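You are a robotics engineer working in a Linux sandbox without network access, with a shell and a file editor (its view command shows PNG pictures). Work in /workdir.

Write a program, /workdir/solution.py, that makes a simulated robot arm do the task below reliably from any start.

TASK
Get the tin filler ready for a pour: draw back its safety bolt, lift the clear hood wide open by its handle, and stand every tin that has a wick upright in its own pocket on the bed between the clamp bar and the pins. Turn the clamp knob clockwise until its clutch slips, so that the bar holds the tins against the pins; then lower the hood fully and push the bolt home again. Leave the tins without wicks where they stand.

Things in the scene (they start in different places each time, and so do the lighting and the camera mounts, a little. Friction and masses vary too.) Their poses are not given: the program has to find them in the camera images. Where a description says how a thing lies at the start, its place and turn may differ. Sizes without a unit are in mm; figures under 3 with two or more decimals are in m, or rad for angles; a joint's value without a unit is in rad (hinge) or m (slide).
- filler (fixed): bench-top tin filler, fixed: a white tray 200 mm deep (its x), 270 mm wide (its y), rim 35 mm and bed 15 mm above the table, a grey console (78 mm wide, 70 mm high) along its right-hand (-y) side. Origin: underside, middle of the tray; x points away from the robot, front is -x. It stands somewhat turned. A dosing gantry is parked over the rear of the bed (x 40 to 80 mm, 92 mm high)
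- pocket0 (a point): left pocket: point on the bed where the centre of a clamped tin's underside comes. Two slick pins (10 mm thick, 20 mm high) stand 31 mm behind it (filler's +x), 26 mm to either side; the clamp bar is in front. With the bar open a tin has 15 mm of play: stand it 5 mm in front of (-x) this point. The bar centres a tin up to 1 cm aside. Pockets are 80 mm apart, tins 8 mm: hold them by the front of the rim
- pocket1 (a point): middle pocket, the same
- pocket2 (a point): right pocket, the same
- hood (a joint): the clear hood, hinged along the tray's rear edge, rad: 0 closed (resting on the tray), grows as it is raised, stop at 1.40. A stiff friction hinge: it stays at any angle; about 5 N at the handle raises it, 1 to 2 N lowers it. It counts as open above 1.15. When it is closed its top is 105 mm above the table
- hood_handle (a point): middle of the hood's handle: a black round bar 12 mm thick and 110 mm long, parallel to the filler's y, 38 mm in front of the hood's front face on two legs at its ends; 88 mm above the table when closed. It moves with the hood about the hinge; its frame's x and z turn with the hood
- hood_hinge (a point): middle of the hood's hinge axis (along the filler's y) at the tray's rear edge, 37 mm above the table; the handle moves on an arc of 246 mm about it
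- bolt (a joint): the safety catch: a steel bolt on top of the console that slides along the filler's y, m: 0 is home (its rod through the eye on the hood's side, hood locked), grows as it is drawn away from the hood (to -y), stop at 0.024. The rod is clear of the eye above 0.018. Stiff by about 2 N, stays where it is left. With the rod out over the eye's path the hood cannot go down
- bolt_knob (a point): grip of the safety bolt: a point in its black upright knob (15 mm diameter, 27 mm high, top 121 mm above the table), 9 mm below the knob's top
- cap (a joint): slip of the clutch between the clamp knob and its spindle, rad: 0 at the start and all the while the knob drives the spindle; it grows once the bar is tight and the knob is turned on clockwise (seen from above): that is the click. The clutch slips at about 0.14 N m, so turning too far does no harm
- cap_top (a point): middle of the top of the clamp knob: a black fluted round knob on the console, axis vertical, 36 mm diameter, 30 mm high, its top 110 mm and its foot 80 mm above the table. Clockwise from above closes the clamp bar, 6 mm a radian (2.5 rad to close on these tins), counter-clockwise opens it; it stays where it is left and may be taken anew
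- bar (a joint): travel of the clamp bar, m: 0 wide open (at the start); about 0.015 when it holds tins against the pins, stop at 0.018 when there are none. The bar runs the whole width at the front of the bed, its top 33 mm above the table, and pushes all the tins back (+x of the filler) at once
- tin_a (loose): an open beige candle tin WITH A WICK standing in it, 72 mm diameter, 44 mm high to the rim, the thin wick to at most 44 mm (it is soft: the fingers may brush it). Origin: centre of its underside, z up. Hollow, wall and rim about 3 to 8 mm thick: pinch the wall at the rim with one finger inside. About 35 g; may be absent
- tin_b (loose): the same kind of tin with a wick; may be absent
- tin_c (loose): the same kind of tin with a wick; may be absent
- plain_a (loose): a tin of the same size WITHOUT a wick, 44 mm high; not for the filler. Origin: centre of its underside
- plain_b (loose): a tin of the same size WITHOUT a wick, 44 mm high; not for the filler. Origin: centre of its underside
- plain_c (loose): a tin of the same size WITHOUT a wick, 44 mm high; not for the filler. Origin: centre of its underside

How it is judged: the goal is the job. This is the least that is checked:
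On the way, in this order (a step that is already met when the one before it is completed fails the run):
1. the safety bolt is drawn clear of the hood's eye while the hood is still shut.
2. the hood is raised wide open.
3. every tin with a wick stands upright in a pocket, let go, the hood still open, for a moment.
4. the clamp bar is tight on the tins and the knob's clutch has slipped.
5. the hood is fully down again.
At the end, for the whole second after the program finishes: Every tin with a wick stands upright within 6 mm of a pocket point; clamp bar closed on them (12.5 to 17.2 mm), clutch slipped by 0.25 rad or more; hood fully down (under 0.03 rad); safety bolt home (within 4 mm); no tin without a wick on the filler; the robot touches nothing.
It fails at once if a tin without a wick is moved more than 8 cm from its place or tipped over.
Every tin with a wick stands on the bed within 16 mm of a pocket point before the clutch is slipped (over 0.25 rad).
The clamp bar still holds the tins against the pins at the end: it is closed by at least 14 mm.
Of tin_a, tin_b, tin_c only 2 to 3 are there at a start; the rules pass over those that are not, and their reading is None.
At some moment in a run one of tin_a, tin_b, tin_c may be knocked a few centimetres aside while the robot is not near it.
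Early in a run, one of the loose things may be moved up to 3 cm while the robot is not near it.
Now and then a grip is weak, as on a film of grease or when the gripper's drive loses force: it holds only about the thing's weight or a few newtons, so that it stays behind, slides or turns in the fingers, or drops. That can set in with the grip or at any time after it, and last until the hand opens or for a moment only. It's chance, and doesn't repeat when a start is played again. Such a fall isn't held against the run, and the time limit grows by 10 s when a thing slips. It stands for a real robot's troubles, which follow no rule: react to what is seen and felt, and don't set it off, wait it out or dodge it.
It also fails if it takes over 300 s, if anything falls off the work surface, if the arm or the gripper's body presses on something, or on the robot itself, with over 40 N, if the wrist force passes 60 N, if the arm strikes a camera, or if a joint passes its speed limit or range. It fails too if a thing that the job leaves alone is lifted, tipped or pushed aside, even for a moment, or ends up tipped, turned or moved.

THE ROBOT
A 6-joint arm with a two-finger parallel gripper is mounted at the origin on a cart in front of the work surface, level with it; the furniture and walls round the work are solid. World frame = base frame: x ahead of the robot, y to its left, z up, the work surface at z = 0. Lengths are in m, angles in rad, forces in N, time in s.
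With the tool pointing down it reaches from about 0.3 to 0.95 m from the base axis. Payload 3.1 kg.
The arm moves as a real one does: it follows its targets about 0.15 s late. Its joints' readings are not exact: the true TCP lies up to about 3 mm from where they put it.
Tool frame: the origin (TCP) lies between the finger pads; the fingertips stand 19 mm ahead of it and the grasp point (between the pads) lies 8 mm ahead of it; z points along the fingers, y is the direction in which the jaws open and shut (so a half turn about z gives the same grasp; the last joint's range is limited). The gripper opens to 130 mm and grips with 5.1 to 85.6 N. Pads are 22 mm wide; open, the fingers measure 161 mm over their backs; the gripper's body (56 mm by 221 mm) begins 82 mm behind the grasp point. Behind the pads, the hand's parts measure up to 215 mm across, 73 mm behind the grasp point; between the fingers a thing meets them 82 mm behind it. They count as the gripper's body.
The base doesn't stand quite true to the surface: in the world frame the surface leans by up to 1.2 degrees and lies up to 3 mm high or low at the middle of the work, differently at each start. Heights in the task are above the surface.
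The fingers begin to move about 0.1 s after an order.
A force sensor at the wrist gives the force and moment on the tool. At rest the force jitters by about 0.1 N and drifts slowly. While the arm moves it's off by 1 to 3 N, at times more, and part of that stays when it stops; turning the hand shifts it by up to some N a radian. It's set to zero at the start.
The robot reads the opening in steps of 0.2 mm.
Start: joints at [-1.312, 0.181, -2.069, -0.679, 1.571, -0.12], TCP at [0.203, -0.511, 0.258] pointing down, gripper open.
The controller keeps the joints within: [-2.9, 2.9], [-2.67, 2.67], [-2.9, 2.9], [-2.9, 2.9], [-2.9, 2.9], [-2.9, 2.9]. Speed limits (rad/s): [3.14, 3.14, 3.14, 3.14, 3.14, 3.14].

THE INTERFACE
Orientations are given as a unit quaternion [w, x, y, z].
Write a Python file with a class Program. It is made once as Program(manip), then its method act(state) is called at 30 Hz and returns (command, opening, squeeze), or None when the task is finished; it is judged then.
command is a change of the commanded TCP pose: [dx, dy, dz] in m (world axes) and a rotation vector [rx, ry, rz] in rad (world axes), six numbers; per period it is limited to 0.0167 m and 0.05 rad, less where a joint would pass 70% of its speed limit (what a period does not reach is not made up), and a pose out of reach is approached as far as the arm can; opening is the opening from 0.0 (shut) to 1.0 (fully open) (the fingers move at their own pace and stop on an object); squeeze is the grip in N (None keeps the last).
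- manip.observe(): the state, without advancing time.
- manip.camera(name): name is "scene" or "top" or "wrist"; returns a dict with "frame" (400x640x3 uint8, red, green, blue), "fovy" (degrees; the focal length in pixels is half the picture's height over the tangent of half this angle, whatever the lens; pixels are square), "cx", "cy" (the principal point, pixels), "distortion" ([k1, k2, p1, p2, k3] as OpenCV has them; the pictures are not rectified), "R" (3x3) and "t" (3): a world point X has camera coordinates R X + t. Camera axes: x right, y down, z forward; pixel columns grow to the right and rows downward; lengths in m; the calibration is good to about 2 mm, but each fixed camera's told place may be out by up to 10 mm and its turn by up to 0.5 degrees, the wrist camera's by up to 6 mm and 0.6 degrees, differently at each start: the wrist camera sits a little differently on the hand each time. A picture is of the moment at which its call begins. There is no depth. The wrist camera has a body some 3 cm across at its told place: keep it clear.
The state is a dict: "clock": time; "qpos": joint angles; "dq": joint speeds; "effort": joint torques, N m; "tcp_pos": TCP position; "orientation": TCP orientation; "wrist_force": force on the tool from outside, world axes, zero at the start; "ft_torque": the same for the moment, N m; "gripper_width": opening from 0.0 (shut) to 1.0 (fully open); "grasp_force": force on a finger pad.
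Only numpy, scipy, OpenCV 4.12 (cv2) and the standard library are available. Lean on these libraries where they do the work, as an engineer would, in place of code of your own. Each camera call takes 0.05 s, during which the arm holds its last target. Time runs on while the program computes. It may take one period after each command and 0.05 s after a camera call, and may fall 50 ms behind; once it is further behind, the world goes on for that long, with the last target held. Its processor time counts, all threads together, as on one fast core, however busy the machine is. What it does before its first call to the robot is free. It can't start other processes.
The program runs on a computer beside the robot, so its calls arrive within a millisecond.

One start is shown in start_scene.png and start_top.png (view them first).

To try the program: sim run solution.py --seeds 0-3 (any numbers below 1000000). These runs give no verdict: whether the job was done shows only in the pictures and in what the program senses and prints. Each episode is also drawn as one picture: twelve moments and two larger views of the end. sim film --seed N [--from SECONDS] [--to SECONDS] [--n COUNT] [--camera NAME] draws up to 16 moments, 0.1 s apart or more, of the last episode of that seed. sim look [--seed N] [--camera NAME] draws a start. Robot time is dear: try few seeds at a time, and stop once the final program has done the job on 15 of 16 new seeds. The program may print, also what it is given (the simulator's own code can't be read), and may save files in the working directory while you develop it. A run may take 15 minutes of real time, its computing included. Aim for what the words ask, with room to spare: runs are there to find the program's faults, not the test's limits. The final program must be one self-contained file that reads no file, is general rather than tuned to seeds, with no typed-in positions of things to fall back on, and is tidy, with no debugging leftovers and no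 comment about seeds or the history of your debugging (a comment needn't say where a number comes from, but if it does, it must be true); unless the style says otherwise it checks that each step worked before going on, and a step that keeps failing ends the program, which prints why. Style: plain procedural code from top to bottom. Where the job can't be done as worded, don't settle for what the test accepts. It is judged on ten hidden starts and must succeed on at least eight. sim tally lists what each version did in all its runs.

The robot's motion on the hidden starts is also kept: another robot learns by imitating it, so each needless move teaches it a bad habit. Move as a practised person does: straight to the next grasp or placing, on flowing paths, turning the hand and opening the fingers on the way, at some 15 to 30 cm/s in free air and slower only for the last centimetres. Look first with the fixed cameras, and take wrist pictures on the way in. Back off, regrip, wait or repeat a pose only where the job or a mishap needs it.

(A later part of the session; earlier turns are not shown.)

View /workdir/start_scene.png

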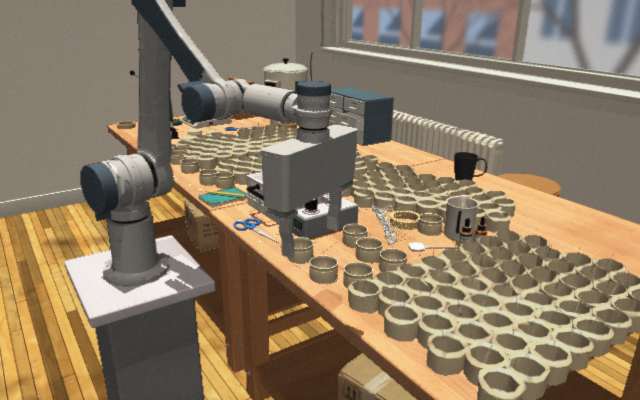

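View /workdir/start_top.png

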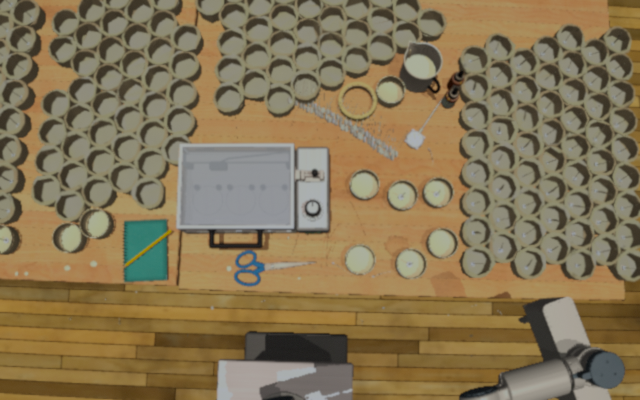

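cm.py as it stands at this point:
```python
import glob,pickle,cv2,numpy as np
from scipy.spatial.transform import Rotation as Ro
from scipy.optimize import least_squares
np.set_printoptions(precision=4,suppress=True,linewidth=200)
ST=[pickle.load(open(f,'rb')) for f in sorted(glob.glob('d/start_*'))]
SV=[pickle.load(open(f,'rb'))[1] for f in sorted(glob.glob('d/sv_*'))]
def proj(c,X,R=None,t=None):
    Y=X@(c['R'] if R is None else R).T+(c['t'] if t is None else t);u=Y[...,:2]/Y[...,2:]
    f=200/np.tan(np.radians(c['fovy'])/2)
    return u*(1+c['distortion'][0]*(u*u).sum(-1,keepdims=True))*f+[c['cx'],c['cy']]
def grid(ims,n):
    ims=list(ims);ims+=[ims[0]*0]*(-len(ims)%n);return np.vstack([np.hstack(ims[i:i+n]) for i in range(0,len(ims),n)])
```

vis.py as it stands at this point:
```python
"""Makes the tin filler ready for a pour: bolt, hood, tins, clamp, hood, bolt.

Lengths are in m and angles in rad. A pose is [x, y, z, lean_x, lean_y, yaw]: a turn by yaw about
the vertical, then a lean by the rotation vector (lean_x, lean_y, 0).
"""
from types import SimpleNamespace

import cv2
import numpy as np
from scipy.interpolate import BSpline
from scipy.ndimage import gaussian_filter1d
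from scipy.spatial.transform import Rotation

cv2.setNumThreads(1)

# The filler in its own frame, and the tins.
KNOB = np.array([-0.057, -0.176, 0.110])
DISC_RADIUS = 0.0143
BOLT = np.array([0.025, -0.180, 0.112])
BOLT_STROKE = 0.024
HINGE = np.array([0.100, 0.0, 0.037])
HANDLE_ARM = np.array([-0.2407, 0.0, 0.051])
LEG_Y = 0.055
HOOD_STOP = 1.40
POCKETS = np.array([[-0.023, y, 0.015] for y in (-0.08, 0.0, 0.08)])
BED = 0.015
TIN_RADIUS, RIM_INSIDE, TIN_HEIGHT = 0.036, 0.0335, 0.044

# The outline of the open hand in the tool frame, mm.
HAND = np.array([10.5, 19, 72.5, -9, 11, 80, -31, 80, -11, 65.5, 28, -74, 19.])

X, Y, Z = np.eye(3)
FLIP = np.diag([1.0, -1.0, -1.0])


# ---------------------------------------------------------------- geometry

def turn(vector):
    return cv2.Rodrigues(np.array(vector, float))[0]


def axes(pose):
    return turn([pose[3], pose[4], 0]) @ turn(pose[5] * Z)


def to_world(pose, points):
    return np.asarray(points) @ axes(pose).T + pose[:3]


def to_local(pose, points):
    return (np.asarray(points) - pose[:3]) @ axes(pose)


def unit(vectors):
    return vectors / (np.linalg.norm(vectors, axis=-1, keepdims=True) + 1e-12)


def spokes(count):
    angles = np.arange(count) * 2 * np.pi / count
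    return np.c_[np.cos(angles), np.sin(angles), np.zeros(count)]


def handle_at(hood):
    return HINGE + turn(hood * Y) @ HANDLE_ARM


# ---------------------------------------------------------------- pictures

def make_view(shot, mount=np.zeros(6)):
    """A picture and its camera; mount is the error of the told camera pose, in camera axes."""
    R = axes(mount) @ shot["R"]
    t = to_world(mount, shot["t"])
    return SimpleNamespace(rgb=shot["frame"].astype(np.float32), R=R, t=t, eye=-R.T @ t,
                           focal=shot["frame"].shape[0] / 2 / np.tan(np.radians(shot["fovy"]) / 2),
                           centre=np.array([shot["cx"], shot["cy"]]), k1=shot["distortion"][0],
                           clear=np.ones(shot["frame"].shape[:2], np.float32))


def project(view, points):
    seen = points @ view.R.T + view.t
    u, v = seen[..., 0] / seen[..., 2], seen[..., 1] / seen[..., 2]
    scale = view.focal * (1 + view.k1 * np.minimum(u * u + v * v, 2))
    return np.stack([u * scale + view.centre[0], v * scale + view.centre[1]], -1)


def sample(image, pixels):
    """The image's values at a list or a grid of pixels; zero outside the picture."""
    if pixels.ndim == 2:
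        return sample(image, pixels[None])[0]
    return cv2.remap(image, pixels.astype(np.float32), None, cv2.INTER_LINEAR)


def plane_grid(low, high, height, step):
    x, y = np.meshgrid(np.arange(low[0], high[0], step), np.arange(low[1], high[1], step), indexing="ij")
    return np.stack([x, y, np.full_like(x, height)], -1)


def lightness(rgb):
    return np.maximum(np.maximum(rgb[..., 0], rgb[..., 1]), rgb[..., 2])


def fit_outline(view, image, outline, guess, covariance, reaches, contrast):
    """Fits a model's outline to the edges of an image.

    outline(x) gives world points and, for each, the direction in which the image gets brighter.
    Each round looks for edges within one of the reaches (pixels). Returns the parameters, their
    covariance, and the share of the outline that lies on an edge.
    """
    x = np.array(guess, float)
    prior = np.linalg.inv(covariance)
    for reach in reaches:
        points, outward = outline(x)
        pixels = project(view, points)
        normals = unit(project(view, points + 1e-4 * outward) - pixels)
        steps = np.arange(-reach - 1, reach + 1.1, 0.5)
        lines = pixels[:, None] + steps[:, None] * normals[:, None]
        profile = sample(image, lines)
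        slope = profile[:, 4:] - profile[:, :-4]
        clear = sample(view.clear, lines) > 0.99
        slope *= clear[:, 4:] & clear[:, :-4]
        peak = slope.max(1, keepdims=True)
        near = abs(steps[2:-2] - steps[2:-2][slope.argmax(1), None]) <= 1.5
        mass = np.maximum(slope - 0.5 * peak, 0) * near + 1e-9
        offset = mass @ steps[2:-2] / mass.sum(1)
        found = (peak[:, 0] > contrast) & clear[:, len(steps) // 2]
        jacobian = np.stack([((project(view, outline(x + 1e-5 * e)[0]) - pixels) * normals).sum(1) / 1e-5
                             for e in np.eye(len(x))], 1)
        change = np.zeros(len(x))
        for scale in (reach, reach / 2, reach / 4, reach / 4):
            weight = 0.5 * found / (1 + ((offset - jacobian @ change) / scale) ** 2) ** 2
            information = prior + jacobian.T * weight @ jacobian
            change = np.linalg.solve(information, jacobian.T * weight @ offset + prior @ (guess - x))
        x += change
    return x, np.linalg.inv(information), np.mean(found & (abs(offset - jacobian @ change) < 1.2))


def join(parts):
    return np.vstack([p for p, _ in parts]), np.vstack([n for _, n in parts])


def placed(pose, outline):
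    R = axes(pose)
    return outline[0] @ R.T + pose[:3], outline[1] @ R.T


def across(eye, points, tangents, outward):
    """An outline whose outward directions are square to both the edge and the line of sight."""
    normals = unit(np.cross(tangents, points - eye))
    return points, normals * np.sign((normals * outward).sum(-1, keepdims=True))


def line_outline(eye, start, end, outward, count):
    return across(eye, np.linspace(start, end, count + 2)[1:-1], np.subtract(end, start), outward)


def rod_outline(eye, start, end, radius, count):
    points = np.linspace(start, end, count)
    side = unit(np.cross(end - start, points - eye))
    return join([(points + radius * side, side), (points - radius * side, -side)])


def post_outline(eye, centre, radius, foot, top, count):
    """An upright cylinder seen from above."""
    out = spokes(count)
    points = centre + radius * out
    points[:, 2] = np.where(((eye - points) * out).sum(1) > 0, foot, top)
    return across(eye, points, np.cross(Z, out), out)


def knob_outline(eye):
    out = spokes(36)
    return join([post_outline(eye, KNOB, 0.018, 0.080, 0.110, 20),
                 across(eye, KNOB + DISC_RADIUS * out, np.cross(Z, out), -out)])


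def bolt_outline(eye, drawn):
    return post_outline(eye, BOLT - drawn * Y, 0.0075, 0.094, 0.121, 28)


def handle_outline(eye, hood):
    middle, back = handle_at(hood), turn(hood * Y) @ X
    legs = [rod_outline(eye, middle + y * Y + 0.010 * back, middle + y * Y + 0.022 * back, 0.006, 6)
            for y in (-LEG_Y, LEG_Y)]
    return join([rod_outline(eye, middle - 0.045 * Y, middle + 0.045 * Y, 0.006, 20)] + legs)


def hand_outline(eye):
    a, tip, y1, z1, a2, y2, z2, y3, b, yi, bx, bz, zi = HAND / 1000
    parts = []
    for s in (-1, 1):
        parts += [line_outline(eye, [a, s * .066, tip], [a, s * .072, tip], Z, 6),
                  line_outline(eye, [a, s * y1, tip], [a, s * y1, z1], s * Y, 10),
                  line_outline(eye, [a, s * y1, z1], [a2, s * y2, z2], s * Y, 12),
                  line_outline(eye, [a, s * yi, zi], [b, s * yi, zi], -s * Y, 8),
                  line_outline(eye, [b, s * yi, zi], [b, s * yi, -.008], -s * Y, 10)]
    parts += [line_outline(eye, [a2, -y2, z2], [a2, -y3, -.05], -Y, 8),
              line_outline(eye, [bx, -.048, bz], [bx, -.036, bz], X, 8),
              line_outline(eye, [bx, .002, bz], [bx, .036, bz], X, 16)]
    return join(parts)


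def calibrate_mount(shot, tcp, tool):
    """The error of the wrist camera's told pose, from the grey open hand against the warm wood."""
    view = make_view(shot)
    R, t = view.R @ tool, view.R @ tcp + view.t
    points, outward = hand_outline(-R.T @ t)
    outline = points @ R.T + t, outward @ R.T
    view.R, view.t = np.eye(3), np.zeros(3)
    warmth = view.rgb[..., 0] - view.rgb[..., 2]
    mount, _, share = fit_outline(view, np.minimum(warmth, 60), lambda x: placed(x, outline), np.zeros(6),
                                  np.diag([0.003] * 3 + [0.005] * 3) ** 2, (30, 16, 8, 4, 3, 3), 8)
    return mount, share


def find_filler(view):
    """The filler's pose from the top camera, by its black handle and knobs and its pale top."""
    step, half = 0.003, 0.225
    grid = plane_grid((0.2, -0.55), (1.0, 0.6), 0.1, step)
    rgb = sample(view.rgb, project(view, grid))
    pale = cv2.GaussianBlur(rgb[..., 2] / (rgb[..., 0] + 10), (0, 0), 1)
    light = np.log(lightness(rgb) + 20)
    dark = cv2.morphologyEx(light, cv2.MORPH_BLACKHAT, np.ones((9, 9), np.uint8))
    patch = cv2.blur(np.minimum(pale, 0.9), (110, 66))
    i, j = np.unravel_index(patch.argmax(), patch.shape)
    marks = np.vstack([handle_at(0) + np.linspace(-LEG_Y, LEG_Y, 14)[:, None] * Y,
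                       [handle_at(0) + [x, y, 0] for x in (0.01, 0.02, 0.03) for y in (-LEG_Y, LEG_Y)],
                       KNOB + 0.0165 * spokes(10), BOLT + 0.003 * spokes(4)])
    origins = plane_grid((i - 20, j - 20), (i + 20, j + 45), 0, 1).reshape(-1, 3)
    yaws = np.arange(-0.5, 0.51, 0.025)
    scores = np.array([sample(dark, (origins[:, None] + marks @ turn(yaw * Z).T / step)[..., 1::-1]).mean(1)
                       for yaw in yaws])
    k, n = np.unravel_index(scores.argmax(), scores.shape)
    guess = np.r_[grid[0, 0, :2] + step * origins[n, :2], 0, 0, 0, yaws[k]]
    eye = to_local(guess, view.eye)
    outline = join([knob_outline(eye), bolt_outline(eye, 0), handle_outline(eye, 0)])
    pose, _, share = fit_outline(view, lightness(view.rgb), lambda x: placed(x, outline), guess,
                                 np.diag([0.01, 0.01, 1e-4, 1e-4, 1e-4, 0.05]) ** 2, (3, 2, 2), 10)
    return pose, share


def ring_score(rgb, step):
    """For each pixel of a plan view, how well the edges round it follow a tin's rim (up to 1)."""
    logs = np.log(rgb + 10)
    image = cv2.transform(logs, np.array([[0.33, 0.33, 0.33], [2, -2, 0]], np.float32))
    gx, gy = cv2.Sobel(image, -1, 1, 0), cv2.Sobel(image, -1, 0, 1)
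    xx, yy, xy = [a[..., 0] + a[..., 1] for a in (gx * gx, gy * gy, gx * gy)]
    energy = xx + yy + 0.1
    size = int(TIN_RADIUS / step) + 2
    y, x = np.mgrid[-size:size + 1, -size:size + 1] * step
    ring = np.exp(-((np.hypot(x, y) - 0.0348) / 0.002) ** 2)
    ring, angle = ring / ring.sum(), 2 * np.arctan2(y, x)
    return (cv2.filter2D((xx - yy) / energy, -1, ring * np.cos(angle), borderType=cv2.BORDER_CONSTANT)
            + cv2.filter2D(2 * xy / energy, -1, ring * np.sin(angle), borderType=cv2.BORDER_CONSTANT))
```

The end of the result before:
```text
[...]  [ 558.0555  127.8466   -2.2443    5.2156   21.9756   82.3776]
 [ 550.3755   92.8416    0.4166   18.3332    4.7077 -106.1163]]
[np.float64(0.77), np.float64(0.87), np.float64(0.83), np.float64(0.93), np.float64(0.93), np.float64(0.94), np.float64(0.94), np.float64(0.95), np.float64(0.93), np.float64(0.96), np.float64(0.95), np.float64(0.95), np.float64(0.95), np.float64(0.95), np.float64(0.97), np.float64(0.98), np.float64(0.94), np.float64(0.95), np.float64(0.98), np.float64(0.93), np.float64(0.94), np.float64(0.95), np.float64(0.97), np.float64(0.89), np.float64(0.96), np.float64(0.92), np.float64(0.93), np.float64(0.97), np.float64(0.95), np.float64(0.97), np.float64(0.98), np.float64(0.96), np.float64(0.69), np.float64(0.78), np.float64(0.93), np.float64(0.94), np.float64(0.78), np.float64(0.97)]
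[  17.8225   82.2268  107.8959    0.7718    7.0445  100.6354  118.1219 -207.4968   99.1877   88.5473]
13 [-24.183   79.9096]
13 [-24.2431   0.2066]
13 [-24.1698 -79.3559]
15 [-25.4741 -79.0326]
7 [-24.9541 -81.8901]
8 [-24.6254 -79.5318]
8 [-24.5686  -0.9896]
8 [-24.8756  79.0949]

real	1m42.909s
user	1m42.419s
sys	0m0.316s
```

```bash
cd /workdir; cat > solution.py <<'E'
"""Makes the tin filler ready for a pour: bolt, hood, tins, clamp, hood, bolt.

Lengths are in m and angles in rad. A pose is [x, y, z, lean_x, lean_y, yaw]: a turn by yaw about
the vertical, then a lean by the rotation vector (lean_x, lean_y, 0). Whatever moves the arm is a
generator that yields one command per period; the job itself is do_job(), at the bottom.
"""
from types import SimpleNamespace

import cv2
import numpy as np
from scipy.optimize import linear_sum_assignment
from scipy.spatial.distance import cdist
from scipy.spatial.transform import Rotation

cv2.setNumThreads(1)

X, Y, Z = np.eye(3)

# The filler, in its own frame.
KNOB = np.array([-0.0575, -0.1744, 0.110])
BOLT = np.array([0.0224, -0.1792, 0.112])
BOLT_STROKE = 0.024
HINGE = np.array([0.100, 0.0, 0.037])
HANDLE_ARM = np.array([-0.2407, 0.0, 0.051])
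LEG_Y = 0.055
HOOD_STOP = 1.40
BED = 0.015
POCKETS = np.array([[-0.0244, y, BED] for y in (-0.08, 0.0, 0.08)])
STANDS = POCKETS - 0.006 * X

# The tins.
TIN_RADIUS = 0.036
RIM_INSIDE = 0.0338
WALL_RADIUS = 0.0335
TIN_HEIGHT = 0.044

# The robot.
START_POSE = np.array([0.2035, -0.511, 0.2575, 0.0, 0.0, -1.192])
PERIOD = 1 / 30
SPEED = 0.28
ACCELERATION = 0.8
TURN_LENGTH = 0.2       # a radian of turning takes as long as this much travel
FULL_OPENING = 0.130
JAWS_ALONG_X = -np.pi / 2
CARRY_HEIGHT = 0.185    # of the TCP: a tin in the fingers clears both knobs
TRIES = 4


class StepFailed(Exception):
    """A step cannot be done; the message says why."""


# ---------------------------------------------------------------- geometry

def turn(vector):
    return cv2.Rodrigues(np.array(vector, float))[0]


def axes(pose):
    return turn([pose[3], pose[4], 0]) @ turn(pose[5] * Z)


def to_world(pose, points):
    return np.asarray(points) @ axes(pose).T + pose[:3]


def to_local(pose, points):
    return (np.asarray(points) - pose[:3]) @ axes(pose)


def length(vectors):
    return np.linalg.norm(vectors, axis=-1)


def unit(vectors):
    return vectors / (length(vectors)[..., None] + 1e-12)


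def spokes(count):
    angles = np.arange(count) * 2 * np.pi / count
    return np.c_[np.cos(angles), np.sin(angles), np.zeros(count)]


def wrap(angle):
    return (angle + np.pi) % (2 * np.pi) - np.pi


def handle_at(hood):
    return HINGE + turn(hood * Y) @ HANDLE_ARM


def hood_angle(point):
    """The angle of the hood that brings its handle nearest to a point in the filler's frame."""
    arm = point - HINGE
    return np.arctan2(arm[2], -arm[0]) - np.arctan2(HANDLE_ARM[2], -HANDLE_ARM[0])


def tool_axes(state):
    return Rotation.from_quat(np.roll(state["orientation"], -1)).as_matrix()


# ---------------------------------------------------------------- outlines of things
# An outline is (points, directions): the picture gets brighter along each point's direction.

def join(parts):
    return np.vstack([p for p, _ in parts]), np.vstack([d for _, d in parts])


def placed(pose, outline):
    R = axes(pose)
    return outline[0] @ R.T + pose[:3], outline[1] @ R.T


def edge_outline(eye, points, tangents, brighter):
    normals = unit(np.cross(tangents, points - eye))
    return points, normals * np.sign((normals * brighter).sum(-1, keepdims=True))


def line_outline(eye, start, end, brighter, count):
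    return edge_outline(eye, np.linspace(start, end, count + 2)[1:-1], end - start, brighter)


def rod_outline(eye, start, end, radius, count):
    points = np.linspace(start, end, count)
    side = unit(np.cross(end - start, points - eye))
    return join([(points + radius * side, side), (points - radius * side, -side)])


def post_outline(eye, centre, radius, foot, top, count):
    """A dark upright cylinder seen from above."""
    out = spokes(count)
    points = centre + radius * out
    points[:, 2] = np.where(((eye - points) * out).sum(1) > 0, foot, top)
    return edge_outline(eye, points, np.cross(Z, out), out)


def knob_outline(eye):
    """The black clamp knob and the bright disc in its top."""
    out = spokes(36)
    return join([post_outline(eye, KNOB, 0.0178, 0.0822, 0.108, 20),
                 edge_outline(eye, KNOB + 0.0007 * Z + 0.0129 * out, np.cross(Z, out), -out)])


def bolt_outline(eye, drawn):
    return post_outline(eye, BOLT - drawn * Y, 0.007, 0.1006, 0.1181, 28)


def handle_outline(eye, hood):
    middle, back = handle_at(hood), turn(hood * Y) @ X
    legs = [rod_outline(eye, middle + y * Y + 0.010 * back, middle + y * Y + 0.022 * back, 0.006, 6)
            for y in (-LEG_Y, LEG_Y)]
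    return join([rod_outline(eye, middle - 0.045 * Y, middle + 0.045 * Y, 0.006, 20)] + legs)


def rim_outline(eye):
    """The inner edge of a tin's bright rim, about the rim's centre."""
    out = spokes(60)
    return edge_outline(eye, RIM_INSIDE * out, np.cross(Z, out), out)


def hand_outline(eye):
    """The open fingers and the lower edge of the gripper's body, in the tool frame."""
    finger = [((10.1, 66, 19), (10.1, 72, 19), Z, 6),
              ((10.1, 75.2, 19), (10.1, 75.2, -9.6), Y, 10),
              ((10.1, 75.2, -9.6), (10.8, 82.2, -31.3), Y, 12),
              ((10.8, 82.2, -31.3), (10.8, 80.1, -50), Y, 8),
              ((10.1, 65.2, 17.2), (-9.7, 65.2, 17.2), -Y, 8),
              ((-9.7, 65.2, 17.2), (-9.7, 65.2, -8), -Y, 10)]
    body = [((28.2, -48, -85.6), (28.2, -36, -85.6), X, 8),
            ((28.2, 2, -85.6), (28.2, 36, -85.6), X, 16)]
    mm, mirrored = np.array([1, 1, 1]) / 1000, np.array([1, -1, 1]) / 1000
    return join([line_outline(eye, scale * start, scale * end, scale * brighter, count)
                 for edges, scale in ((finger, mm), (finger, mirrored), (body, mm))
                 for start, end, brighter, count in edges])


# ---------------------------------------------------------------- pictures

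def make_view(shot, mount=np.zeros(6)):
    """A picture and its camera; mount is the error of the told camera pose, in camera axes."""
    R = axes(mount) @ shot["R"]
    t = to_world(mount, shot["t"])
    frame = shot["frame"]
    return SimpleNamespace(rgb=frame, R=R, t=t, eye=-R.T @ t, k1=shot["distortion"][0],
                           focal=frame.shape[0] / 2 / np.tan(np.radians(shot["fovy"]) / 2),
                           centre=(shot["cx"], shot["cy"]),
                           light=np.maximum.reduce(cv2.split(frame)).astype(np.float32),
                           clear=np.ones(frame.shape[:2], np.float32))


def wrist_view(job):
    """A wrist picture, with the hand and the far outside marked as not clear."""
    state = job.manip.observe()
    view = make_view(job.manip.camera("wrist"), job.mount)
    view.tcp, view.tool = state["tcp_pos"], tool_axes(state)
    gap = state["gripper_width"] * 65
    blocks = [((-12, 12), (gap - 1, gap + 11.5), (-12, 20.5)),
              ((-12, 12), (gap - 1, gap + 18), (-70, -12)),
              ((-12, 12), (gap - 3, gap + 48), (-85, -52)),
              ((0, 30), (0, 70), (-84, -100))]
    for xs, ys, zs in blocks:
        for side in (-1, 1):
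            corners = np.array([(x, side * y, z) for x in xs for y in ys for z in zs]) / 1000
            pixels = project(view, corners @ view.tool.T + view.tcp)
            cv2.fillConvexPoly(view.clear, cv2.convexHull(pixels.astype(np.int32)), 0)
    return view


def project(view, points):
    seen = points @ view.R.T + view.t
    u, v = seen[..., 0] / seen[..., 2], seen[..., 1] / seen[..., 2]
    scale = view.focal * (1 + view.k1 * np.minimum(u * u + v * v, 2))
    return np.stack([u * scale + view.centre[0], v * scale + view.centre[1]], -1)


def sample(image, pixels):
    """The image's values at a list or a grid of pixels; zero outside the picture."""
    if pixels.ndim == 2:
        return sample(image, pixels[None])[0]
    return cv2.remap(image, pixels.astype(np.float32), None, cv2.INTER_LINEAR).astype(np.float32)


def share_in_view(view, points):
    return sample(view.clear, project(view, points)).mean()


def plane_grid(low, high, height, step):
    x, y = np.meshgrid(np.arange(low[0], high[0], step), np.arange(low[1], high[1], step), indexing="ij")
    return np.stack([x, y, np.full_like(x, height)], -1)


def fit_outline(view, image, outline, guess, covariance, reaches, contrast):
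    """Fits outline(x), in world coordinates, to the edges of an image.

    Each round looks for edges within one of the reaches (pixels). Returns x, its covariance, and
    the share of the outline's visible part that lies on an edge.
    """
    x = np.array(guess, float)
    prior = np.linalg.inv(covariance)
    points, brighter = outline(x)
    pixels = project(view, points)
    normals = unit(project(view, points + 1e-4 * brighter) - pixels)
    jacobian = np.stack([((project(view, outline(x + 1e-5 * e)[0]) - pixels) * normals).sum(1) / 1e-5
                         for e in np.eye(len(x))], 1)
    for reach in reaches:
        steps = np.arange(-reach - 1, reach + 1.1, 0.5)
        lines = project(view, outline(x)[0])[:, None] + steps[:, None] * normals[:, None]
        profile, clear = sample(image, lines), sample(view.clear, lines) > 0.99
        visible = clear[:, len(steps) // 2]
        slope = (profile[:, 4:] - profile[:, :-4]) * (clear[:, 4:] & clear[:, :-4])
        steps, peak = steps[2:-2], slope.max(1)
        near = abs(steps - steps[slope.argmax(1), None]) <= 1.5
        mass = np.maximum(slope - 0.5 * peak[:, None], 0) * near + 1e-9
        offset = mass @ steps / mass.sum(1)
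        found = visible & (peak > contrast)
        change = np.zeros(len(x))
        for scale in (2 * reach, reach, reach / 2, reach / 2):
            weight = 0.7 * found / (1 + ((offset - jacobian @ change) / scale) ** 2) ** 2
            information = prior + jacobian.T * weight @ jacobian
            change = np.linalg.solve(information, jacobian.T * weight @ offset + prior @ (guess - x))
        x += change
    on_edge = found & (abs(offset - jacobian @ change) < 1.3)
    return x, np.linalg.inv(information), on_edge.sum() / max(visible.sum(), 20)


def calibrate_mount(job):
    """Finds the error of the wrist camera's told pose from the grey open hand against the wood."""
    state = job.manip.observe()
    view = make_view(job.manip.camera("wrist"))
    R, t = view.R @ tool_axes(state), view.R @ state["tcp_pos"] + view.t
    points, brighter = hand_outline(-R.T @ t)
    outline = points @ R.T + t, brighter @ R.T
    view.R, view.t = np.eye(3), np.zeros(3)
    warmth = np.minimum(view.rgb[..., 0].astype(np.float32) - view.rgb[..., 2], 60)
    job.mount, _, share = fit_outline(view, warmth, lambda x: placed(x, outline), np.zeros(6),
                                      np.diag([0.003] * 3 + [0.004] * 3) ** 2, (34, 20, 10, 5, 3, 3), 12)
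    if share < 0.5:
        raise StepFailed("the fingers are not clear in the wrist picture")


# ---------------------------------------------------------------- seeing the filler

def find_filler(job, view):
    """Finds the filler in the top picture by its pale top and its black handle and knobs."""
    step = 0.004
    grid = plane_grid((0.2, -0.55), (1.0, 0.6), 0.1, step)
    pixels = project(view, grid)
    rgb = sample(view.rgb, pixels)
    pale = cv2.blur(np.minimum(rgb[..., 2] / (rgb[..., 0] + 10), 0.9), (82, 50))
    i, j = np.unravel_index(pale.argmax(), pale.shape)
    dark = cv2.morphologyEx(np.log(sample(view.light, pixels) + 20), cv2.MORPH_BLACKHAT, np.ones((7, 7)))
    marks = np.vstack([handle_at(0) + np.linspace(-LEG_Y, LEG_Y, 10)[:, None] * Y,
                       [handle_at(0) + [x, y, 0] for x in (0.012, 0.025) for y in (-LEG_Y, LEG_Y)],
                       KNOB + 0.016 * spokes(8), BOLT + 0.003 * spokes(3)]) / step
    origins = plane_grid((i - 12, j - 6), (i + 13, j + 26), 0, 1).reshape(-1, 3)
    yaws = np.arange(-0.45, 0.46, 0.03)
    scores = np.array([sample(dark, (origins[:, None] + marks @ turn(yaw * Z).T)[..., 1::-1]).mean(1)
                       for yaw in yaws])
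    k, n = np.unravel_index(scores.argmax(), scores.shape)
    guess = np.r_[grid[0, 0, :2] + step * origins[n, :2], 0, 0, 0, yaws[k]]
    eye = to_local(guess, view.eye)
    outline = join([knob_outline(eye), bolt_outline(eye, 0), handle_outline(eye, 0)])
    job.filler, _, share = fit_outline(view, view.light, lambda x: placed(x, outline), guess,
                                       np.diag([0.01, 0.01, 1e-4, 1e-4, 1e-4, 0.05]) ** 2, (3, 2, 2), 10)
    job.filler_spread = np.diag([0.012, 0.012, 0.003, 0.010, 0.010, 0.012]) ** 2
    if share < 0.5:
        raise StepFailed("the filler is not in the top picture")


def blackness(view):
    """The picture on a scale on which the edges of black parts outweigh those of shadows."""
    return cv2.log(np.minimum(view.light, 150) + 60)


def edge_contrast(view, image, outlines):
    """For each of several outlines, the mean rise in brightness across it."""
    points, brighter = map(np.array, zip(*outlines))
    outside, inside = project(view, points + 0.002 * brighter), project(view, points - 0.002 * brighter)
    clear = sample(view.clear, outside) * sample(view.clear, inside) > 0.99
    return (np.minimum(sample(image, outside) - sample(image, inside), 0.5) * clear).mean(1)


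def see_filler(job, view):
    """Refines the filler's pose from those of its black parts that a wrist picture shows."""
    eye = to_local(job.filler, view.eye)
    parts = [knob_outline(eye), bolt_outline(eye, job.bolt)] if eye[1] < -0.07 or job.hood else []
    if job.hood == 0:
        parts.append(handle_outline(eye, 0))
    parts = [part for part in parts if share_in_view(view, to_world(job.filler, part[0])) > 0.55]
    if not parts:
        return
    outline, image, guess = join(parts), blackness(view), job.filler.copy()
    if not job.filler_seen:
        points, brighter = placed(guess, outline)
        shifts = plane_grid((-0.027, -0.027), (0.028, 0.028), 0, 0.003).reshape(-1, 3)
        guess[:3] += shifts[edge_contrast(view, image, [(points + s, brighter) for s in shifts]).argmax()]
    spread = job.filler_spread + np.diag([0.0005, 0.0005, 0.0003, 0, 0, 0]) ** 2
    pose, spread, share = fit_outline(view, image, lambda x: placed(x, outline), guess, spread, (6, 4, 3), 0.1)
    if share > 0.6:
        job.filler, job.filler_spread, job.filler_seen = pose, spread, True


def see_joint(job, view, outline, values, spread):
    """The value of the bolt or the hood at which its outline fits a picture, or None."""
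    eye, image = to_local(job.filler, view.eye), blackness(view)

    def shifted(x):
        return placed(job.filler + np.r_[x[1:], 0, 0, 0], outline(eye, x[0]))

    rough = values[edge_contrast(view, image, [shifted([v, 0, 0, 0]) for v in values]).argmax()]
    x, _, share = fit_outline(view, image, shifted, [rough, 0, 0, 0],
                              np.diag([spread, 0.001, 0.001, 0.001]) ** 2, (8, 4, 3), 0.1)
    return x[0] if share > 0.5 else None


def see_pointer(job, view):
    """The direction, in the filler's frame, of the dark line on top of the clamp knob."""
    rays = KNOB + 0.0007 * Z + spokes(90)[:, None] * np.linspace(0.005, 0.010, 8)[:, None]
    light = np.log(sample(view.light, project(view, to_world(job.filler, rays))) + 20).mean(1)
    line = np.minimum(np.roll(light, 5), np.roll(light, -5)) - light
    return line.argmax() * 2 * np.pi / 90


# ---------------------------------------------------------------- seeing the tins

def find_rims(view, grid, step, least):
    """The points of a plane grid (world coordinates) round which the edges follow a tin's rim."""
    pixels = project(view, grid)
    clear = cv2.erode(sample(view.clear, pixels), np.ones((3, 3)))
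    image = cv2.transform(np.log(sample(view.rgb, pixels) + 10), np.array([[0.33, 0.33, 0.33], [2, -2, 0]]))
    gx, gy = cv2.Sobel(image, -1, 1, 0), cv2.Sobel(image, -1, 0, 1)
    xx, yy, xy = [a[..., 0] + a[..., 1] for a in (gx * gx, gy * gy, gx * gy)]
    weight = clear / (xx + yy + 0.1)
    size = int(TIN_RADIUS / step) + 2
    y, x = np.mgrid[-size:size + 1, -size:size + 1] * step
    ring, angle = np.exp(-((np.hypot(x, y) - 0.0348) / 0.002) ** 2), 2 * np.arctan2(y, x)

    def round_ring(values, pattern):
        return cv2.filter2D(values, -1, ring * pattern / ring.sum(), borderType=cv2.BORDER_CONSTANT)

    score = round_ring((xx - yy) * weight, np.cos(angle)) + round_ring(2 * xy * weight, np.sin(angle))
    score /= np.maximum(round_ring(clear, 1), 0.7)
    peaks = grid[(score > least) & (score == cv2.dilate(score, np.ones((2 * size + 1, 2 * size + 1))))]
    return list(peaks)


def find_tins(job, view):
    """Lists the tins beside the console in the top picture; those packed in rows are stock."""
    step = 0.0025
    grid = plane_grid(job.filler[:2] + (-0.32, -0.78), job.filler[:2] + (0.20, -0.18), TIN_HEIGHT, step)
    rgb = sample(view.rgb, project(view, grid))
    blue = np.clip(200 * rgb[..., 2] / (rgb[..., 0] + 1), 0, 170).astype(np.uint8)
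    covered = cv2.threshold(blue, 0, 1, cv2.THRESH_OTSU)[1] * (to_local(job.filler, grid)[..., 1] < -0.23)
    disc = cv2.getStructuringElement(cv2.MORPH_ELLIPSE, (49, 49)).astype(np.float32)
    packed = grid[cv2.filter2D(covered.astype(np.float32), -1, disc / disc.sum()) > 0.88]
    for rim in find_rims(view, grid, step, 0.45):
        if np.any(length(packed - rim) < 0.05):
            job.stock.append(rim)
        elif rim[0] < job.filler[0] + 0.15 and to_local(job.filler, rim)[1] < -0.235:
            job.tins.append(SimpleNamespace(rim=rim, tabs=[], seen=-np.inf, lost=False))
    if len(job.tins) < 2:
        raise StepFailed("no tins stand beside the filler")


def wick_tab(view, floor):
    """How much bluer than the rest of a tin's floor its middle is, where a wick has its metal tab."""
    slant = view.eye - floor
    if length(slant[:2]) > 0.55 * slant[2] or share_in_view(view, floor + 0.018 * spokes(16)) < 0.99:
        return None
    grid = plane_grid((-0.018, -0.018), (0.0185, 0.0185), 0, 0.001)
    rgb = cv2.blur(sample(view.rgb, project(view, floor + grid)), (5, 5)) + 1
    blue, radius = np.log(rgb[..., 2] / rgb[..., 0]), length(grid)
    return np.percentile(blue[radius < 0.006], 80) - np.percentile(blue[abs(radius - 0.014) < 0.003], 80)


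def has_wick(tin):
    return bool(tin.tabs) and np.median(tin.tabs) > 0.05


def on_bed(point):
    return abs(point[0]) < 0.1 and abs(point[1]) < 0.135


def measure_tins(job, view, low, high, base):
    """The rim's centre and the wick tab of each tin standing at height base in a box (filler's frame)."""
    step = 0.002
    found = []
    for rim in find_rims(view, to_world(job.filler, plane_grid(low, high, base + TIN_HEIGHT, step)), step, 0.5):
        if on_bed(to_local(job.filler, rim)) != (base == BED):
            continue
        lean = np.r_[job.filler[3:5], 0]
        outline = rim_outline(view.eye - rim)
        rim, _, share = fit_outline(view, view.light, lambda x: placed(np.r_[x, lean], outline), rim,
                                    np.eye(3) * 0.003 ** 2, (4, 2, 2), 4)
        if share > 0.5:
            found.append((rim, wick_tab(view, rim - (TIN_HEIGHT - 0.003) * Z)))
    return found


def see_tins(job, view):
    """Updates the tins that a wrist picture shows, following any that have been knocked aside."""
    tins = [tin for tin in job.tins if not tin.lost]
    places = [to_local(job.filler, tin.rim) for tin in tins
              if share_in_view(view, tin.rim + TIN_RADIUS * spokes(12)) > 0.3]
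    found = []
    for base in (0.0, BED):
        group = [p for p in places if on_bed(p) == (base == BED)]
        if group:
            found += measure_tins(job, view, np.min(group, 0) - 0.09, np.max(group, 0) + 0.09, base)
    if not found:
        return
    apart = cdist([rim[:2] for rim, _ in found], [tin.rim[:2] for tin in tins] + [rim[:2] for rim in job.stock])
    for i, k in zip(*linear_sum_assignment(np.minimum(apart, 0.07) ** 2)):
        if k < len(tins) and apart[i, k] < 0.07:
            note_tin(job, tins[k], *found[i])


def note_tin(job, tin, rim, tab):
    tin.rim, tin.seen, tin.lost = rim, job.state["clock"], False
    if tab is not None:
        tin.tabs.append(tab)


def see_held_tin(job):
    """The pose of the held tin's rim in the tool frame, or None if it is not seen there."""
    view = wrist_view(job)
    eye = (view.eye - view.tcp) @ view.tool
    view.R, view.t = view.R @ view.tool, view.R @ view.tcp + view.t
    outline = rim_outline(eye - job.held[:3])
    spread = np.diag([0.002, 0.001, 0.003, 0.06, 0.1, 1e-4]) ** 2
    for reaches in ((5, 3, 2), (16, 10, 6, 3, 2)):
        pose, _, share = fit_outline(view, view.light, lambda x: placed(x, outline), job.held, spread, reaches, 4)
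        if share > 0.55:
            return pose
    return None


# ---------------------------------------------------------------- moving

def hand_pose(job, point, yaw=JAWS_ALONG_X, tilt=0.0):
    """The hand pointing down at a point of the filler's frame, tilted about the filler's y."""
    lean = job.filler[3:5] + tilt * axes(job.filler)[:2, 1]
    return np.r_[to_world(job.filler, point), lean, job.filler[5] + yaw]


def raised(pose, height):
    return np.r_[to_world(pose, height * Z), pose[3:]]


def at_height(job, pose, height):
    return raised(pose, height - to_local(job.filler, pose[:3])[2])


def tcp_local(job):
    return to_local(job.filler, job.state["tcp_pos"])


def jaw_gap(job):
    return job.state["gripper_width"] * FULL_OPENING


def load(job):
    """The force on the hand since the last tare, in the filler's axes."""
    return (job.force - job.tare) @ axes(job.filler)


def command(job, pose):
    """One period's command, which takes the target to a pose."""
    change = np.r_[pose[:3] - job.pose[:3], Rotation.from_matrix(axes(pose) @ axes(job.pose).T).as_rotvec()]
    job.pose = pose.copy()
    yield change, job.opening / FULL_OPENING, job.squeeze
    job.force = 0.5 * (job.force + job.state["wrist_force"])


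def settle(job):
    """Lets the arm catch up with its target."""
    for _ in range(10):
        if length(job.state["tcp_pos"] - job.pose[:3]) < 0.0012 or max(abs(job.state["dq"])) < 0.01:
            return
        yield from command(job, job.pose)


def round_corners(poses, radius):
    """A dense path through poses, its corners cut by parabolas."""
    pieces, at = [], poses[0]
    u = np.linspace(0, 1, 24, endpoint=False)[:, None]
    for k in range(1, len(poses) - 1):
        corner = poses[k]
        entry, leave = [corner + (poses[n] - corner) * min(0.5, radius / (length((poses[n] - corner)[:3]) + 1e-9))
                        for n in (k - 1, k + 1)]
        pieces += [at + u * (entry - at), (1 - u) ** 2 * entry + 2 * u * (1 - u) * corner + u ** 2 * leave]
        at = leave
    return np.vstack(pieces + [np.linspace(at, poses[-1], 60)])


def time_path(path, speed, end_speed):
    """One pose per period along a path, within the limits of speed and acceleration."""
    steps = np.diff(path, axis=0)
    sizes = np.maximum(length(steps[:, :3]), TURN_LENGTH * length(steps[:, 3:])) + 1e-9
    along = np.r_[0, np.cumsum(sizes)]
    bend = np.r_[0, length(np.diff(steps[:, :3] / sizes[:, None], axis=0)) / sizes[1:], 0]
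    # Near the base the arm is folded, and its joints turn fast for a small motion of the hand.
    unfolded = np.hypot(length(path[:, :2]) - 0.196, path[:, 2] - 0.015)
    v = np.minimum.reduce([np.full(len(path), speed), 1.3 * unfolded, np.sqrt(1.5 / (bend + 1e-6)),
                           end_speed + 4 * (along[-1] - along)])
    v[0] = v[-1] = 0
    for k in range(len(sizes)):
        v[k + 1] = min(v[k + 1], (v[k] ** 2 + 2 * ACCELERATION * sizes[k]) ** 0.5)
    for k in reversed(range(len(sizes))):
        v[k] = min(v[k], (v[k + 1] ** 2 + 2 * ACCELERATION * sizes[k]) ** 0.5)
    times = np.r_[0, np.cumsum(2 * sizes / (v[1:] + v[:-1]))]
    ticks = np.linspace(0, times[-1], int(times[-1] / PERIOD) + 2)[1:]
    return np.stack([np.interp(ticks, times, column) for column in path.T], 1)


def travel(job, poses, goal=None, looks=(), stop=None, speed=SPEED, end_speed=0.04, radius=0.07):
    """Moves through poses in one flowing motion; False if it was cut short.

    looks are (distance from the end, function) pairs, each called once on the way; after each the
    rest of the path is eased over to goal(). A look that returns True ends the motion, as does stop().
    """
    path = time_path(round_corners([job.pose] + list(poses), radius), speed, end_speed)
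    left = np.r_[np.cumsum(length(np.diff(path[:, :3], axis=0))[::-1])[::-1], 0]
    due = {int(np.argmax(left <= distance)): look for distance, look in looks}
    pressing = length(job.force)
    for k in range(len(path)):
        if k in due:
            if due[k]():
                return False
            if goal:
                shift = goal() - path[-1]
                ticks = max(min(12, len(path) - k), int(length(shift[:3]) / 0.003), 1)
                u = np.minimum(np.arange(1, len(path) - k + 1) / ticks, 1)[:, None]
                path[k:] += u * u * (3 - 2 * u) * shift
        yield from command(job, path[k])
        if (stop and stop()) or length(job.force) > max(28, pressing + 5):
            return False
    return True


def grip(job, squeeze):
    """Closes the fingers and returns the width of what they hold."""
    yield from settle(job)
    job.tare = job.force.copy()
    job.opening, job.squeeze = 0.0, squeeze
    for tick in range(30):
        before = jaw_gap(job)
        yield from command(job, job.pose)
        if tick > 6 and abs(jaw_gap(job) - before) < 0.0003:
            break
    return jaw_gap(job)


def release(job, opening):
    job.opening = opening
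    for _ in range(20):
        yield from command(job, job.pose)
        if jaw_gap(job) > opening - 0.002:
            return


def ease_off(job):
    """Takes the target back to where the hand is, so that it no longer presses."""
    start = job.pose
    for u in np.linspace(0.25, 1, 4):
        yield from command(job, np.r_[start[:3] + u * (job.state["tcp_pos"] - start[:3]), start[3:]])


# ---------------------------------------------------------------- the bolt

def slide_bolt(job, target, via, looks=()):
    """Takes the bolt by its knob, coming through the poses via, and slides it to an end of its stroke."""
    def grasp():
        return hand_pose(job, BOLT - job.bolt * Y + 0.007 * Z)

    def look():
        see_filler(job, wrist_view(job))

    direction = 1 if target else -1
    for _ in range(TRIES):
        job.opening = 0.038
        arrived = yield from travel(job, list(via) + [raised(grasp(), 0.065), grasp()], grasp,
                                    list(looks) + [(0.09, look), (0.035, look)])
        via = looks = ()
        if arrived and (yield from grip(job, 25)) > 0.008:
            end = hand_pose(job, BOLT - (target + 0.0005 * direction) * Y + 0.007 * Z)
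            yield from travel(job, [end], stop=lambda: direction * load(job)[1] > 9, speed=0.08, end_speed=0.02)
            yield from settle(job)
        yield from release(job, 0.038)
        seen = see_joint(job, wrist_view(job), bolt_outline, np.linspace(0, BOLT_STROKE, 13), 0.01)
        if seen is not None:
            job.bolt = np.clip(seen, 0, BOLT_STROKE)
            if abs(job.bolt - target) < 0.0025:
                return
    raise StepFailed("the bolt does not slide " + ("back" if target else "home"))


def draw_bolt(job):
    """Draws the bolt, and on the way there looks into the tins for wicks."""
    def look():
        view = wrist_view(job)
        see_filler(job, view)
        see_tins(job, view)

    over_tins = hand_pose(job, BOLT)
    over_tins[:3] = np.mean([tin.rim for tin in job.tins], 0) + (-0.03, -0.02, 0.2)
    yield from slide_bolt(job, BOLT_STROKE, [over_tins], [(d, look) for d in (0.33, 0.25, 0.17)])


# ---------------------------------------------------------------- the hood

def handle_pose(job, hood):
    """The hand on the handle. It turns half as far as the hood; the round bar turns in the pads."""
    return raised(hand_pose(job, handle_at(hood), tilt=0.5 * hood - 0.05), 0.005)


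def swing_hood(job, target, via):
    """Takes the handle, coming through the poses via, and swings the hood to its stop or down."""
    def grasp():
        return handle_pose(job, job.hood)

    def look():
        see_filler(job, wrist_view(job))

    def blocked_or_lost():
        angle = hood_angle(tcp_local(job))
        resistance = -direction * load(job) @ unit(np.cross(Y, handle_at(angle) - HINGE))
        if jaw_gap(job) > 0.007:
            job.hood = np.clip(angle, 0, HOOD_STOP)
        return jaw_gap(job) < 0.005 or resistance > 16

    direction = 1 if target else -1
    for _ in range(TRIES):
        job.opening = 0.032
        arrived = yield from travel(job, list(via) + [raised(grasp(), 0.06), grasp()], grasp,
                                    [] if job.hood else [(0.11, look), (0.04, look)])
        via = ()
        if arrived and (yield from grip(job, 25)) > 0.007:
            arc = [handle_pose(job, a) for a in np.linspace(job.hood, target - 0.008, 16)[1:]]
            if (yield from travel(job, arc, stop=blocked_or_lost, speed=0.2, end_speed=0.02)):
                yield from settle(job)
            else:
                yield from ease_off(job)
        yield from release(job, 0.032)
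        angles = np.unique(np.clip(job.hood + np.arange(-0.24, 0.241, 0.012), 0, HOOD_STOP))
        seen = see_joint(job, wrist_view(job), handle_outline, angles, 0.05)
        if seen is not None:
            job.hood = np.clip(seen, 0, HOOD_STOP)
            if abs(job.hood - target) < (0.04 if target else 0.015):
                job.hood = job.hood if target else 0
                return
        via = [raised(job.pose, 0.04)]
    raise StepFailed("the hood does not " + ("open" if target else "go down"))


# ---------------------------------------------------------------- the tins

def pocket_of(job, tin):
    """The number of the pocket in which a tin stands well enough to be clamped, or None."""
    off = to_local(job.filler, tin.rim) - TIN_HEIGHT * Z - POCKETS
    good = (abs(off[:, 0] + 0.006) < 0.008) & (abs(off[:, 1]) < 0.007) & (abs(off[:, 2]) < 0.006)
    return int(good.argmax()) if good.any() and not tin.lost else None


def choose_side(job, tin):
    """The turn from the front of the rim at which the hand has room to pinch a tin, and its cost."""
    centre = to_local(job.filler, tin.rim)
    others = to_local(job.filler, [t.rim for t in job.tins if t is not tin and not t.lost] + job.stock)
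    best = []
    for side in np.linspace(-1.0, 3.0, 41):
        inward, beside = turn(side * Z).T[:2]
        pinch = centre - WALL_RADIUS * inward
        finger = pinch - 0.020 * inward + np.linspace(-0.011, 0.011, 3)[:, None] * beside
        body = pinch + np.linspace(-0.09, 0.09, 10)[:, None] * inward
        room = min(cdist(finger[:, :2], others[:, :2]).min() - TIN_RADIUS,
                   cdist(body[:, :2], [KNOB[:2], (BOLT - job.bolt * Y)[:2]]).min() - 0.038,
                   length(to_world(job.filler, pinch)[:2]) - 0.36)
        if not on_bed(centre):
            room = min(room, np.maximum(abs(finger[:, 0]) - 0.1, abs(finger[:, 1] + 0.039) - 0.174).min())
        best.append((abs(side) + 400 * max(0.007 - room, 0), side))
    cost, side = min(best)
    return side, cost


def way_out(job, goal):
    """Poses that take the empty hand from where it is to above goal, clear of the filler."""
    here, there = to_local(job.filler, job.pose[:3]), to_local(job.filler, goal[:3])
    if here[2] > 0.23 and here[0] > -0.05 and here[1] > -0.16:
        return [raised(job.pose, 0.04), hand_pose(job, [min(there[0], 0.04) / 2 + 0.04, -0.2, 0.3])]
    if length((here - there)[:2]) < 0.07:
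        return [at_height(job, job.pose, max(here[2], 0.11))]
    return [at_height(job, job.pose, max(here[2], 0.165))]


def pick_tin(job, tin):
    """Pinches a tin's wall; True if the fingers hold it."""
    side = choose_side(job, tin)[0]
    started, planned = job.state["clock"], tin.rim

    def grasp():
        pinch = to_local(job.filler, tin.rim) - WALL_RADIUS * turn(side * Z)[:, 0] - 0.001 * Z
        return hand_pose(job, pinch, JAWS_ALONG_X + side)

    def look():
        see_tins(job, wrist_view(job))
        return length(tin.rim - planned) > 0.008 and abs(choose_side(job, tin)[0] - side) > 0.25

    def last_look():
        before = tin.rim
        return look() or tin.seen < started or length((tin.rim - before)[:2]) > 0.008

    job.opening = max(job.opening, 0.02)
    way = way_out(job, grasp())
    hover = min(to_local(job.filler, way[-1][:3])[2], 0.165)

    def narrow():
        job.opening = 0.020
        return look()

    arrived = yield from travel(job, way + [at_height(job, grasp(), hover), grasp()], grasp,
                                [(0.2, look), (0.12, narrow), (0.055, last_look)])
    if not arrived:
        tin.lost = tin.seen < started
        return False
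    job.held = np.array([0, -WALL_RADIUS, -0.001, 0, 0, 0])
    return 0.001 < (yield from grip(job, 20)) < 0.012


def place_tin(job, tin, stand):
    """Carries the held tin to its stand on the bed, sets it down, lets go and looks at it."""
    def goal():
        floor = to_world(job.held, TIN_HEIGHT * Z)
        dip = TIN_RADIUS * np.sin(length(job.held[3:5]))
        return hand_pose(job, stand + [floor[1], floor[0], floor[2] + dip - 0.0005])

    def look():
        seen = see_held_tin(job)
        if seen is not None:
            job.held = seen
        job.tare = job.force.copy()

    def down_or_lost():
        return jaw_gap(job) < 0.0008 or (tcp_local(job)[2] < 0.1 and on_bed(tcp_local(job)) and load(job)[2] > 7)

    height = 0.1 if on_bed(tcp_local(job)) and length(tcp_local(job)[1:2] - stand[1]) < 0.03 else CARRY_HEIGHT
    way = [at_height(job, job.pose, height), at_height(job, goal(), height), goal()]
    arrived = yield from travel(job, way, goal, [(0.2, look), (0.07, look)], down_or_lost, end_speed=0.025,
                                radius=0.04)
    dropped = jaw_gap(job) < 0.0008
    yield from settle(job) if arrived else ease_off(job)
    tin.rim = job.state["tcp_pos"] + tool_axes(job.state) @ job.held[:3]
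    yield from release(job, 0.018)
    now = job.state["clock"]
    see_tins(job, wrist_view(job))
    tin.lost = tin.seen < now


def search_tin(job, tin):
    raise StepFailed("a tin is lost")
    yield


def load_tins(job):
    """Stands every tin with a wick in a pocket, nearest pocket first."""
    for _ in range(3 * TRIES):
        unsure = [tin for tin in job.tins if not tin.tabs or (tin.lost and has_wick(tin))]
        waiting = [tin for tin in job.tins if has_wick(tin) and not tin.lost and pocket_of(job, tin) is None]
        if unsure and (not waiting or any(tin.lost for tin in unsure)):
            yield from search_tin(job, max(unsure, key=lambda t: t.lost))
            continue
        if not waiting:
            return
        tin = min(waiting, key=lambda t: choose_side(job, t)[1] + length(t.rim - job.filler[:3]))
        free = [k for k in range(3) if k not in [pocket_of(job, t) for t in job.tins]]
        if (yield from pick_tin(job, tin)):
            yield from place_tin(job, tin, STANDS[free[0]])
        else:
            yield from release(job, 0.020)
    raise StepFailed("the tins will not all stand in their pockets")


# ---------------------------------------------------------------- the clamp

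def close_clamp(job):
    """Turns the knob clockwise until the clutch has slipped for a good part of a radian."""
    def grasp():
        return hand_pose(job, KNOB - 0.003 * Z, 0.55 - job.filler[5])

    def look():
        view = wrist_view(job)
        see_filler(job, view)
        see_tins(job, view)
        if tcp_local(job)[2] > 0.1:
            job.opening = 0.056

    yield from travel(job, [at_height(job, job.pose, 0.165), raised(grasp(), 0.06), grasp()], grasp,
                      [(d, look) for d in (0.26, 0.18, 0.1, 0.035)])
    yield from settle(job)
    print("pointer", see_pointer(job, wrist_view(job)))
    yield from grip(job, 30)
    yield from travel(job, [job.pose - [0, 0, 0, 0, 0, 3.3]], end_speed=0.2)
    yield from settle(job)
    yield from release(job, 0.056)
    print("pointer", see_pointer(job, wrist_view(job)))
    look()


# ---------------------------------------------------------------- the job

def do_job(job):
    try:
        top = make_view(job.manip.camera("top"))
        find_filler(job, top)
        find_tins(job, top)
        calibrate_mount(job)
        yield from draw_bolt(job)
        yield from swing_hood(job, HOOD_STOP, [raised(job.pose, 0.05)])
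        yield from load_tins(job)
        yield from close_clamp(job)
        yield from swing_hood(job, 0.0, [raised(job.pose, 0.06), hand_pose(job, [-0.04, -0.09, 0.32], -2.0)])
        yield from slide_bolt(job, 0.0, [raised(job.pose, 0.075)])
        yield from travel(job, [raised(job.pose, 0.06)], end_speed=0.2)
        yield from settle(job)
    except StepFailed as reason:
        print("Stopped:", reason)


class Program:
    def __init__(self, manip):
        self.job = SimpleNamespace(
            manip=manip, state=None, mount=None,
            pose=START_POSE.copy(), opening=FULL_OPENING, squeeze=20, force=np.zeros(3), tare=np.zeros(3),
            filler=None, filler_spread=None, filler_seen=False, bolt=0.0, hood=0.0,
            tins=[], stock=[], held=None)
        self.commands = do_job(self.job)

    def act(self, state):
        self.job.state = state
        return next(self.commands, None)
E
cat > tail.py <<'E'

import pickle as _pk, time as _tm, sys as _sys, traceback as _tb
np.set_printoptions(precision=1,suppress=True,linewidth=200)
_L=[];_J=[None]
def _log(*a): _L.append('%.2f '%_J[0].state['clock']+' '.join(str(x) for x in a))
_fo=fit_outline
def fit_outline(*a):
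    r=_fo(*a);n=_sys._getframe(1).f_code.co_name
    _log(' fit',n,(to_local(_J[0].filler,r[0]) if n=='measure_tins' else r[0])*1000,round(r[2],2));return r
def _wg(n):
    f=globals()[n]
    def g(*a,**k):
        _log('>',n);r=yield from f(*a,**k);_log('<',n,r,'tcp',tcp_local(_J[0])*1000,'F',_J[0].force);return r
    globals()[n]=g
for _n in 'slide_bolt swing_hood pick_tin place_tin search_tin close_clamp turn_knob right_tin grip travel'.split():
    if _n in globals(): _wg(_n)
class _M:
    def __init__(s,m): s.m=m;s.pics=[]
    def observe(s): s.st=s.m.observe();return s.st
    def camera(s,n):
        c=s.m.camera(n);c['name']=n;c['st']=getattr(s,'st',_J[0].state);c['F']=_J[0].filler;s.pics.append(c);return c
_P=Program
class Program(_P):
    def __init__(s,m): s.m=_M(m);_P.__init__(s,s.m);_J[0]=s.job;s.log=[];_L.clear()
    def act(s,st):
        try: r=_P.act(s,st)
        except Exception: print(_tb.format_exc());r=None
        if r is not None and '_fault' in globals(): r=_fault(s.job,r)
        j=s.job;s.log.append((st,j.pose.copy()))
        if r is None:
            n='r%d'%(_tm.time()*1000%1e8)
            print(n,'bolt %.1f hood %.3f'%(j.bolt*1000,j.hood),'grips',sum('< grip' in l for l in _L),'cut',sum('< travel False' in l for l in _L),'|',' '.join('%s%.2f'%(to_local(j.filler,t.rim)*1000 if has_wick(t) else '',np.median(t.tabs) if t.tabs else 9) for t in j.tins))
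            open(f'/workdir/d/{n}.txt','w').write('\n'.join(_L)+'\n'+'\n'.join(str(np.round(t.tabs,2).tolist()) for t in j.tins)+'\n');_pk.dump((s.log,s.m.pics,j.mount,j.filler),open(f'/workdir/d/{n}.pkl','wb'))
        return r
E
cat > go <<'E'
#!/bin/bash
cat solution.py tail.py $2 > dev.py; sim run dev.py --seeds $1 | grep -v 'printed:' | sed 's/(forces smoothed.*limit)//'
E
chmod +x go
cat > t2.py <<'E'
from cm import *
from solution import *
import time
for d in ST:
    j=SimpleNamespace(tins=[],stock=[],manip=SimpleNamespace(observe=lambda:d['st'],camera=lambda n:d[n]));t=time.time();v=make_view(d['top']);find_filler(j,v);find_tins(j,v);calibrate_mount(j)
    print(j.filler,len(j.tins),len(j.stock),(j.mount*1000).round(1),round(time.time()-t,2))
E
python3 t2.py
```

```text
[0.555  0.1394 0.     0.     0.     0.0765] 5 9 [-2.5  1.9 -0.7 -1.8 -0.1 -2.6] 0.08
[ 0.5704  0.0893  0.      0.      0.     -0.1311] 5 10 [ 3.1  3.1 -0.8 -0.8 -0.9 -6.1] 0.07
[ 0.5606  0.0931  0.      0.      0.     -0.1111] 5 9 [2.3 3.7 1.4 0.4 1.9 4.9] 0.06
[0.5452 0.0815 0.     0.     0.     0.0005] 6 9 [ 1.5 -0.  -2.8 -0.5 -0.1 -2.6] 0.06
[ 0.5691  0.1163 -0.      0.     -0.     -0.0772] 5 17 [ 3.  -4.4  0.6  3.4  0.9  3.8] 0.07
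[ 0.5673  0.1056 -0.     -0.     -0.     -0.1204] 6 12 [ 1.6 -2.7  3.4 -0.3 -0.6 -5.2] 0.07
[ 0.5619  0.0924  0.      0.      0.     -0.042 ] 5 10 [ 2.9  0.9 -4.2 -0.9  0.9 -4.8] 0.06
[ 0.5644  0.1225  0.      0.      0.     -0.0776] 6 14 [-0.2 -0.4 -1.7 -3.9  1.2 -4.3] 0.06
[0.5553 0.1245 0.     0.     0.     0.0422] 5 12 [-0.7  1.3 -1.4 -0.8  3.   5.4] 0.06
[ 0.5837  0.0968 -0.     -0.     -0.      0.0363] 5 13 [ 3.9  0.8 -2.3  5.2  0.8  0.2] 0.06
[ 0.5627  0.0908  0.      0.      0.     -0.1034] 5 10 [-2.2  2.4  3.2  1.3 -1.6 -4.4] 0.06
[ 0.5514  0.1337 -0.      0.     -0.     -0.0912] 6 10 [ 1.  -1.1 -4.5  0.3 -0.3  0.3] 0.06
[ 0.5351  0.1025 -0.     -0.     -0.     -0.1214] 5 8 [ 3.2  3.4  2.5 -0.9  3.   3.8] 0.06
[ 0.5812  0.1262  0.      0.      0.     -0.0756] 6 8 [ 4.3  1.2 -3.5  5.2  2.5  2.4] 0.06
```

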